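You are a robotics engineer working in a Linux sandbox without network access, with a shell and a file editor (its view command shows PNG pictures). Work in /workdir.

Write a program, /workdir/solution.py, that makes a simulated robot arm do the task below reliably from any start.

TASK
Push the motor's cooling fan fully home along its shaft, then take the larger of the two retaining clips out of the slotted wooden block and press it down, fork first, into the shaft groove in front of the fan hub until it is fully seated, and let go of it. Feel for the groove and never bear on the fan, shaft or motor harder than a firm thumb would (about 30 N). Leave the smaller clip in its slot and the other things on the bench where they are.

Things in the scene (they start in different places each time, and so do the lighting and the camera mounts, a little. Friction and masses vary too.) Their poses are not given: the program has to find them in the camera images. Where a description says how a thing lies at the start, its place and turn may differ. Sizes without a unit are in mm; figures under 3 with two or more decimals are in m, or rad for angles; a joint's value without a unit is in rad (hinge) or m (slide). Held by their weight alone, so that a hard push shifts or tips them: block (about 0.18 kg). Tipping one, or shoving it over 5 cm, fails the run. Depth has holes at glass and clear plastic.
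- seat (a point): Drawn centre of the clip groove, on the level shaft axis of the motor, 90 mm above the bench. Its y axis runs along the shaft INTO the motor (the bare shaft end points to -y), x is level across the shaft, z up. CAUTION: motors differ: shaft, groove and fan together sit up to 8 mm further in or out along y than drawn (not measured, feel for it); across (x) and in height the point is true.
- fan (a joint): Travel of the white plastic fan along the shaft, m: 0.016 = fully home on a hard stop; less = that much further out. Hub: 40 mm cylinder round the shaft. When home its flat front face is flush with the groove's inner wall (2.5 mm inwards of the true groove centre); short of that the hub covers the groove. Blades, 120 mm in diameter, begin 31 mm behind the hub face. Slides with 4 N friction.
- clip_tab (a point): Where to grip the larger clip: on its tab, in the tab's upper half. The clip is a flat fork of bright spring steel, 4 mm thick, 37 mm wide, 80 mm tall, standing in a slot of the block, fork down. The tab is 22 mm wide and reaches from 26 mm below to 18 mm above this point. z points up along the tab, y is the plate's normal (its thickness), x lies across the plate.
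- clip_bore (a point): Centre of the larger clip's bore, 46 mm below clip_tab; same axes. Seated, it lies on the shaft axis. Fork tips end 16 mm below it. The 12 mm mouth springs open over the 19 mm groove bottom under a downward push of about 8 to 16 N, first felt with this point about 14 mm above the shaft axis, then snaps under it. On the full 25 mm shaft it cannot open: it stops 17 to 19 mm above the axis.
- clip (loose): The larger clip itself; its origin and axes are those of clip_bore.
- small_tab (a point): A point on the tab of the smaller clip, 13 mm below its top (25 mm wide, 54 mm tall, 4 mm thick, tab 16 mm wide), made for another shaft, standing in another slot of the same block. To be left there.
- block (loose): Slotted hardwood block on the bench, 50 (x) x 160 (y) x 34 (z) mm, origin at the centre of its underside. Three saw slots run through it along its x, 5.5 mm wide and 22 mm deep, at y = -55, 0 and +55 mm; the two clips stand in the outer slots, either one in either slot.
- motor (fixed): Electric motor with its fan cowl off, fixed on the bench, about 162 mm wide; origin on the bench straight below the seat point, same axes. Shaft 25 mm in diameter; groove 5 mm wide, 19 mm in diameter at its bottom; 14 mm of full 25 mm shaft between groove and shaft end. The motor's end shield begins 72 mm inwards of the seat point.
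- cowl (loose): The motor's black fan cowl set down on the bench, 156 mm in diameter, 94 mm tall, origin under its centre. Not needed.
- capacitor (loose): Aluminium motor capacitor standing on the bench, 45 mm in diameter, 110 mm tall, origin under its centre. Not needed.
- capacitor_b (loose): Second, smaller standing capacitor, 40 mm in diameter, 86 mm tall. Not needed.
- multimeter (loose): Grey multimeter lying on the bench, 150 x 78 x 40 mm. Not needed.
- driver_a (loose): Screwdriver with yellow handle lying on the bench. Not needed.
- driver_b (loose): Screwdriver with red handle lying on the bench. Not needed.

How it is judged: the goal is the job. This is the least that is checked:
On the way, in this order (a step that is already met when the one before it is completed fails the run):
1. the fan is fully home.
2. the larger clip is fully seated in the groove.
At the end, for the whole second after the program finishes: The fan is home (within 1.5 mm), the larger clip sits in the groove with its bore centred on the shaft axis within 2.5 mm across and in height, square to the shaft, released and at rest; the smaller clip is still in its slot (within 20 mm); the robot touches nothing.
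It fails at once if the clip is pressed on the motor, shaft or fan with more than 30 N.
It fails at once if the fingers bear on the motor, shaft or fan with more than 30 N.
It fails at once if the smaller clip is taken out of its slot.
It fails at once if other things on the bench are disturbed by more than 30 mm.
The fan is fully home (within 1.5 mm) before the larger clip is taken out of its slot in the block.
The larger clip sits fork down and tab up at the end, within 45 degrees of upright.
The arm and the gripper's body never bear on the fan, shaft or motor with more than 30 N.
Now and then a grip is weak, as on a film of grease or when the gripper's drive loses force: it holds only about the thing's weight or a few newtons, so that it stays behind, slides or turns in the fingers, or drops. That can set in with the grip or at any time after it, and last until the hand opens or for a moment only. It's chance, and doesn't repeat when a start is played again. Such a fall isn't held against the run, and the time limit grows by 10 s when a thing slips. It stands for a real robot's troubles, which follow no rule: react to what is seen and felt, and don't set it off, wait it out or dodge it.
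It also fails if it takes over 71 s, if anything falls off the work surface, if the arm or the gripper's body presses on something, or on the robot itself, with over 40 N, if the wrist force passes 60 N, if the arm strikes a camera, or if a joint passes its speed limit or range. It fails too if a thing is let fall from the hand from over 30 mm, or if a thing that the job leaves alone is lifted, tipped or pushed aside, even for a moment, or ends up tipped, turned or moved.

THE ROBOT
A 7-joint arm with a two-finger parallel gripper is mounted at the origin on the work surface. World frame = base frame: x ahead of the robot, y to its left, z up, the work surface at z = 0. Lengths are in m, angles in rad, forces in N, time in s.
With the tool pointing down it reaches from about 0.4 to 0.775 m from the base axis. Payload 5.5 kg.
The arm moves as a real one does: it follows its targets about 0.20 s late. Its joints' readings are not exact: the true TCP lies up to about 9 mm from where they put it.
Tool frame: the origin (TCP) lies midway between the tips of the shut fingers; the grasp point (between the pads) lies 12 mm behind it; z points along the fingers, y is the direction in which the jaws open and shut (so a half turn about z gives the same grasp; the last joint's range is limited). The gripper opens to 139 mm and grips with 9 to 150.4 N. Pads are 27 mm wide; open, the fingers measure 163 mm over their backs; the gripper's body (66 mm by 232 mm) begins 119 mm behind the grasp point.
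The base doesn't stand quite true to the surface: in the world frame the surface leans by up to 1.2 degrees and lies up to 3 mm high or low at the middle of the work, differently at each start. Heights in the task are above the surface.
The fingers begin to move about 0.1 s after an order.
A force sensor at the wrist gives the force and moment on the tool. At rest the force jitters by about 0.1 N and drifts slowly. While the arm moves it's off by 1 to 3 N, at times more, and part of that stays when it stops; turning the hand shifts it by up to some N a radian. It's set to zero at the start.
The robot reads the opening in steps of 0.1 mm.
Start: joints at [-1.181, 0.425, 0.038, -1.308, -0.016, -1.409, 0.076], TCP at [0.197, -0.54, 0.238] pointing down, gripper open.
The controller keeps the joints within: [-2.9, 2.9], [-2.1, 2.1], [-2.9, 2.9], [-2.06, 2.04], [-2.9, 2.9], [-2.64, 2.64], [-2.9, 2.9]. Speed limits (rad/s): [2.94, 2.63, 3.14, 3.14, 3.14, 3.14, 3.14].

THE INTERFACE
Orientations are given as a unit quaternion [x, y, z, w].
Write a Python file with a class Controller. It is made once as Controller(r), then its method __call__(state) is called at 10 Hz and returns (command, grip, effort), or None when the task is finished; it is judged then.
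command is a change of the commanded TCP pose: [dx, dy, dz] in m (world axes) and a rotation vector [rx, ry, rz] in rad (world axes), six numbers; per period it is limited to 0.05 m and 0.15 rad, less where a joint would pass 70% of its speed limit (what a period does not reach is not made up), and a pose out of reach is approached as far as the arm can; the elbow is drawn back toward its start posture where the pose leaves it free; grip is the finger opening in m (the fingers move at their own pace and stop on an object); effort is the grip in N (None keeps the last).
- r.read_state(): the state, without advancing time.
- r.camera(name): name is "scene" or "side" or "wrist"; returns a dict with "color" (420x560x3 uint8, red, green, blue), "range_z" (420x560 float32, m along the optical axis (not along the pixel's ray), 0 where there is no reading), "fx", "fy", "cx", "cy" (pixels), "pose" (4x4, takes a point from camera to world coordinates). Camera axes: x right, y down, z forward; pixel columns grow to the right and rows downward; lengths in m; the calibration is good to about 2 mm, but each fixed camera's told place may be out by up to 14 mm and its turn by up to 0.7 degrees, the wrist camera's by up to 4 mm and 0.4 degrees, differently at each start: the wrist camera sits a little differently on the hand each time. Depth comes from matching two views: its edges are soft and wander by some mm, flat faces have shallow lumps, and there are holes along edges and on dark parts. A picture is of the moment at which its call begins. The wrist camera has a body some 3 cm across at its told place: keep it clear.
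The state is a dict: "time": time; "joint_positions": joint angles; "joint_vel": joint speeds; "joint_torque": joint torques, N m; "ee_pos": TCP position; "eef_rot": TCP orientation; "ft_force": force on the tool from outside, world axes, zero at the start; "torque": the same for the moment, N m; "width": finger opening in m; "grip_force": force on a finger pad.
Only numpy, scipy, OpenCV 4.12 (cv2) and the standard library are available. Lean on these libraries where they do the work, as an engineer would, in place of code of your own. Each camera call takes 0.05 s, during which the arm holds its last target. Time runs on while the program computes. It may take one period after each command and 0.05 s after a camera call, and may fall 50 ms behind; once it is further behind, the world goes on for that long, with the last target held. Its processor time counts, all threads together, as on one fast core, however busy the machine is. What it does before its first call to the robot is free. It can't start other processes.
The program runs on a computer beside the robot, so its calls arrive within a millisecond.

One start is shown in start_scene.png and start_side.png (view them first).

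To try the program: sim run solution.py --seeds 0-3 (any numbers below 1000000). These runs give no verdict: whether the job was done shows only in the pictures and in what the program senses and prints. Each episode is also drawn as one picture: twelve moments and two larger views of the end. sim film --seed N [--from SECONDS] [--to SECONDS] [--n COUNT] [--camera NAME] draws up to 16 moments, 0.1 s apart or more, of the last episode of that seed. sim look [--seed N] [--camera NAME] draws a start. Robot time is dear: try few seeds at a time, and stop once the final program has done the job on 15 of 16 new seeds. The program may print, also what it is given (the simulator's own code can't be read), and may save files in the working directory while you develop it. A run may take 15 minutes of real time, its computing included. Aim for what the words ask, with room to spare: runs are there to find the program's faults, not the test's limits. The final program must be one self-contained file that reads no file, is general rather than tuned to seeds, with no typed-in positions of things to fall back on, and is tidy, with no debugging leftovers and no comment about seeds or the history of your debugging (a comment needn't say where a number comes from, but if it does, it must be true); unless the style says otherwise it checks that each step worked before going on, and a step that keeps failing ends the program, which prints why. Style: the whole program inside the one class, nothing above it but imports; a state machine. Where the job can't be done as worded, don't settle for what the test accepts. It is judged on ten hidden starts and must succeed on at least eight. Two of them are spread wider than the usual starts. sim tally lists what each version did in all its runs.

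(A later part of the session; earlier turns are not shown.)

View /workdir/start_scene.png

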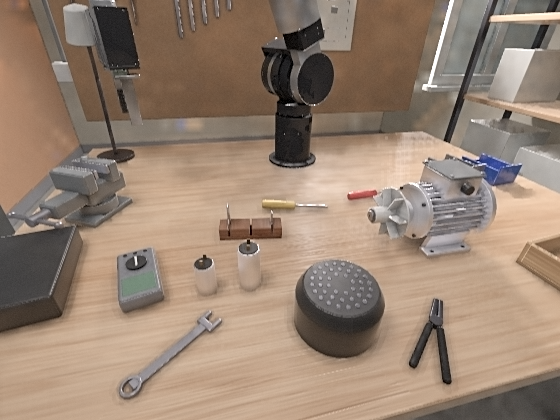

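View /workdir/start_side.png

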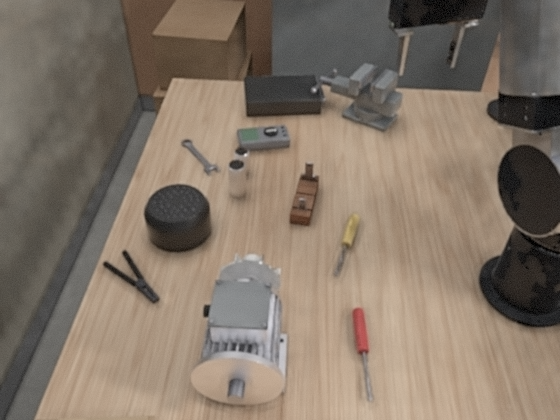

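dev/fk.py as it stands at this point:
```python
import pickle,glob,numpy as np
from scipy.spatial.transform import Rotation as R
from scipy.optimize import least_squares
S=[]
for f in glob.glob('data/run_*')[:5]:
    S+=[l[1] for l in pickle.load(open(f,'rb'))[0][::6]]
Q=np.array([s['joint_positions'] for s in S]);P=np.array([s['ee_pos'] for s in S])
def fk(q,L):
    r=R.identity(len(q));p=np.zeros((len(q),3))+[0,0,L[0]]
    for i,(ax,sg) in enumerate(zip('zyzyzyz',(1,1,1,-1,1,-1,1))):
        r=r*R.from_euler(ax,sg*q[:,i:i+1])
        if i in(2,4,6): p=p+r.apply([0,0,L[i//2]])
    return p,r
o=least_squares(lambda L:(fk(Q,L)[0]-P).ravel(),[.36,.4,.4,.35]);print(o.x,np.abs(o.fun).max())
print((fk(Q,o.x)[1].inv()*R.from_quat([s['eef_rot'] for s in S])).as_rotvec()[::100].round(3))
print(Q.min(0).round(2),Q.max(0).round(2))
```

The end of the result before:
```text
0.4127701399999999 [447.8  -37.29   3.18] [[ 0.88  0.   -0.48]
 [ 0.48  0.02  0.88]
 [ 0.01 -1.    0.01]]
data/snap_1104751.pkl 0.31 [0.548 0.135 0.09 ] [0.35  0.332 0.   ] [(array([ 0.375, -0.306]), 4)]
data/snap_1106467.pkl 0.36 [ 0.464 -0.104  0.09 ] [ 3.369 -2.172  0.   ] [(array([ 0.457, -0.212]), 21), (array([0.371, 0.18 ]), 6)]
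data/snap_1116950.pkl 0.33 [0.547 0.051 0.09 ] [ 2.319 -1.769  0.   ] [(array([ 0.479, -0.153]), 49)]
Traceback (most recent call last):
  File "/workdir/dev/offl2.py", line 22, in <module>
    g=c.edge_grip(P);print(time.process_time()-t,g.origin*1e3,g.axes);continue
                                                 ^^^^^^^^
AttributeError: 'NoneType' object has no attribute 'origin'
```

```bash
cd /workdir; cat > dev/fk.py <<'E'
import pickle,glob,numpy as np
from scipy.spatial.transform import Rotation as R
from scipy.optimize import least_squares
np.set_printoptions(precision=4,suppress=True)
S=[]
for f in glob.glob('data/run_*'):
    S+=[l[1] for l in pickle.load(open(f,'rb'))[0][::4]]
Q=np.array([s['joint_positions'] for s in S]);P=np.array([s['ee_pos'] for s in S])
def fk(q,L):
    off={0:[L[4],0,L[0]],2:[L[5],0,L[1]],4:[L[6],0,L[2]],5:[L[7],0,0],6:[0,0,L[3]]}
    r=R.identity(len(q));p=np.zeros((len(q),3))
    for i,(ax,sg) in enumerate(zip('zyzyzyz',(1,1,1,-1,1,-1,1))):
        if i==4: p=p+r.apply([L[8],0,0])
        r=r*R.from_euler(ax,sg*q[:,i:i+1])
        if i in off: p=p+r.apply(off[i])
    return p,r
x0=np.array([.34,.4,.4,.38,0,0,0,0,0])
o=least_squares(lambda L:np.r_[(fk(Q,L)[0]-P).ravel(),.003*(L-x0)],x0);print(o.x,np.abs(o.fun).max(),o.fun.std())
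print(Q.min(0).round(2),Q.max(0).round(2))
r=np.hypot(P[:,0],P[:,1]);i=np.argsort(Q[:,3])[:3];print(Q[i],r[i],P[i,2])
E
python3 dev/fk.py
```

```text
[-0.8342  0.4713  0.4013 -0.7973  0.1016 -0.0067 -0.1002  0.0803  0.1964] 0.05106935755582781 0.016733518874485737
[-1.18 -0.1  -0.27 -1.93 -0.2  -1.59 -1.18] [ 0.22  0.75  0.43 -1.06  0.13 -0.85  0.71]
[[-0.0137  0.1851 -0.098  -1.9346  0.0405 -1.017  -0.2317]
 [-0.5386  0.3586 -0.0198 -1.934   0.0314 -0.8523 -0.6783]
 [-0.5268  0.363  -0.0347 -1.9305  0.0385 -0.8516 -0.6851]] [0.4048 0.4475 0.4475] [0.1361 0.06   0.0595]
```

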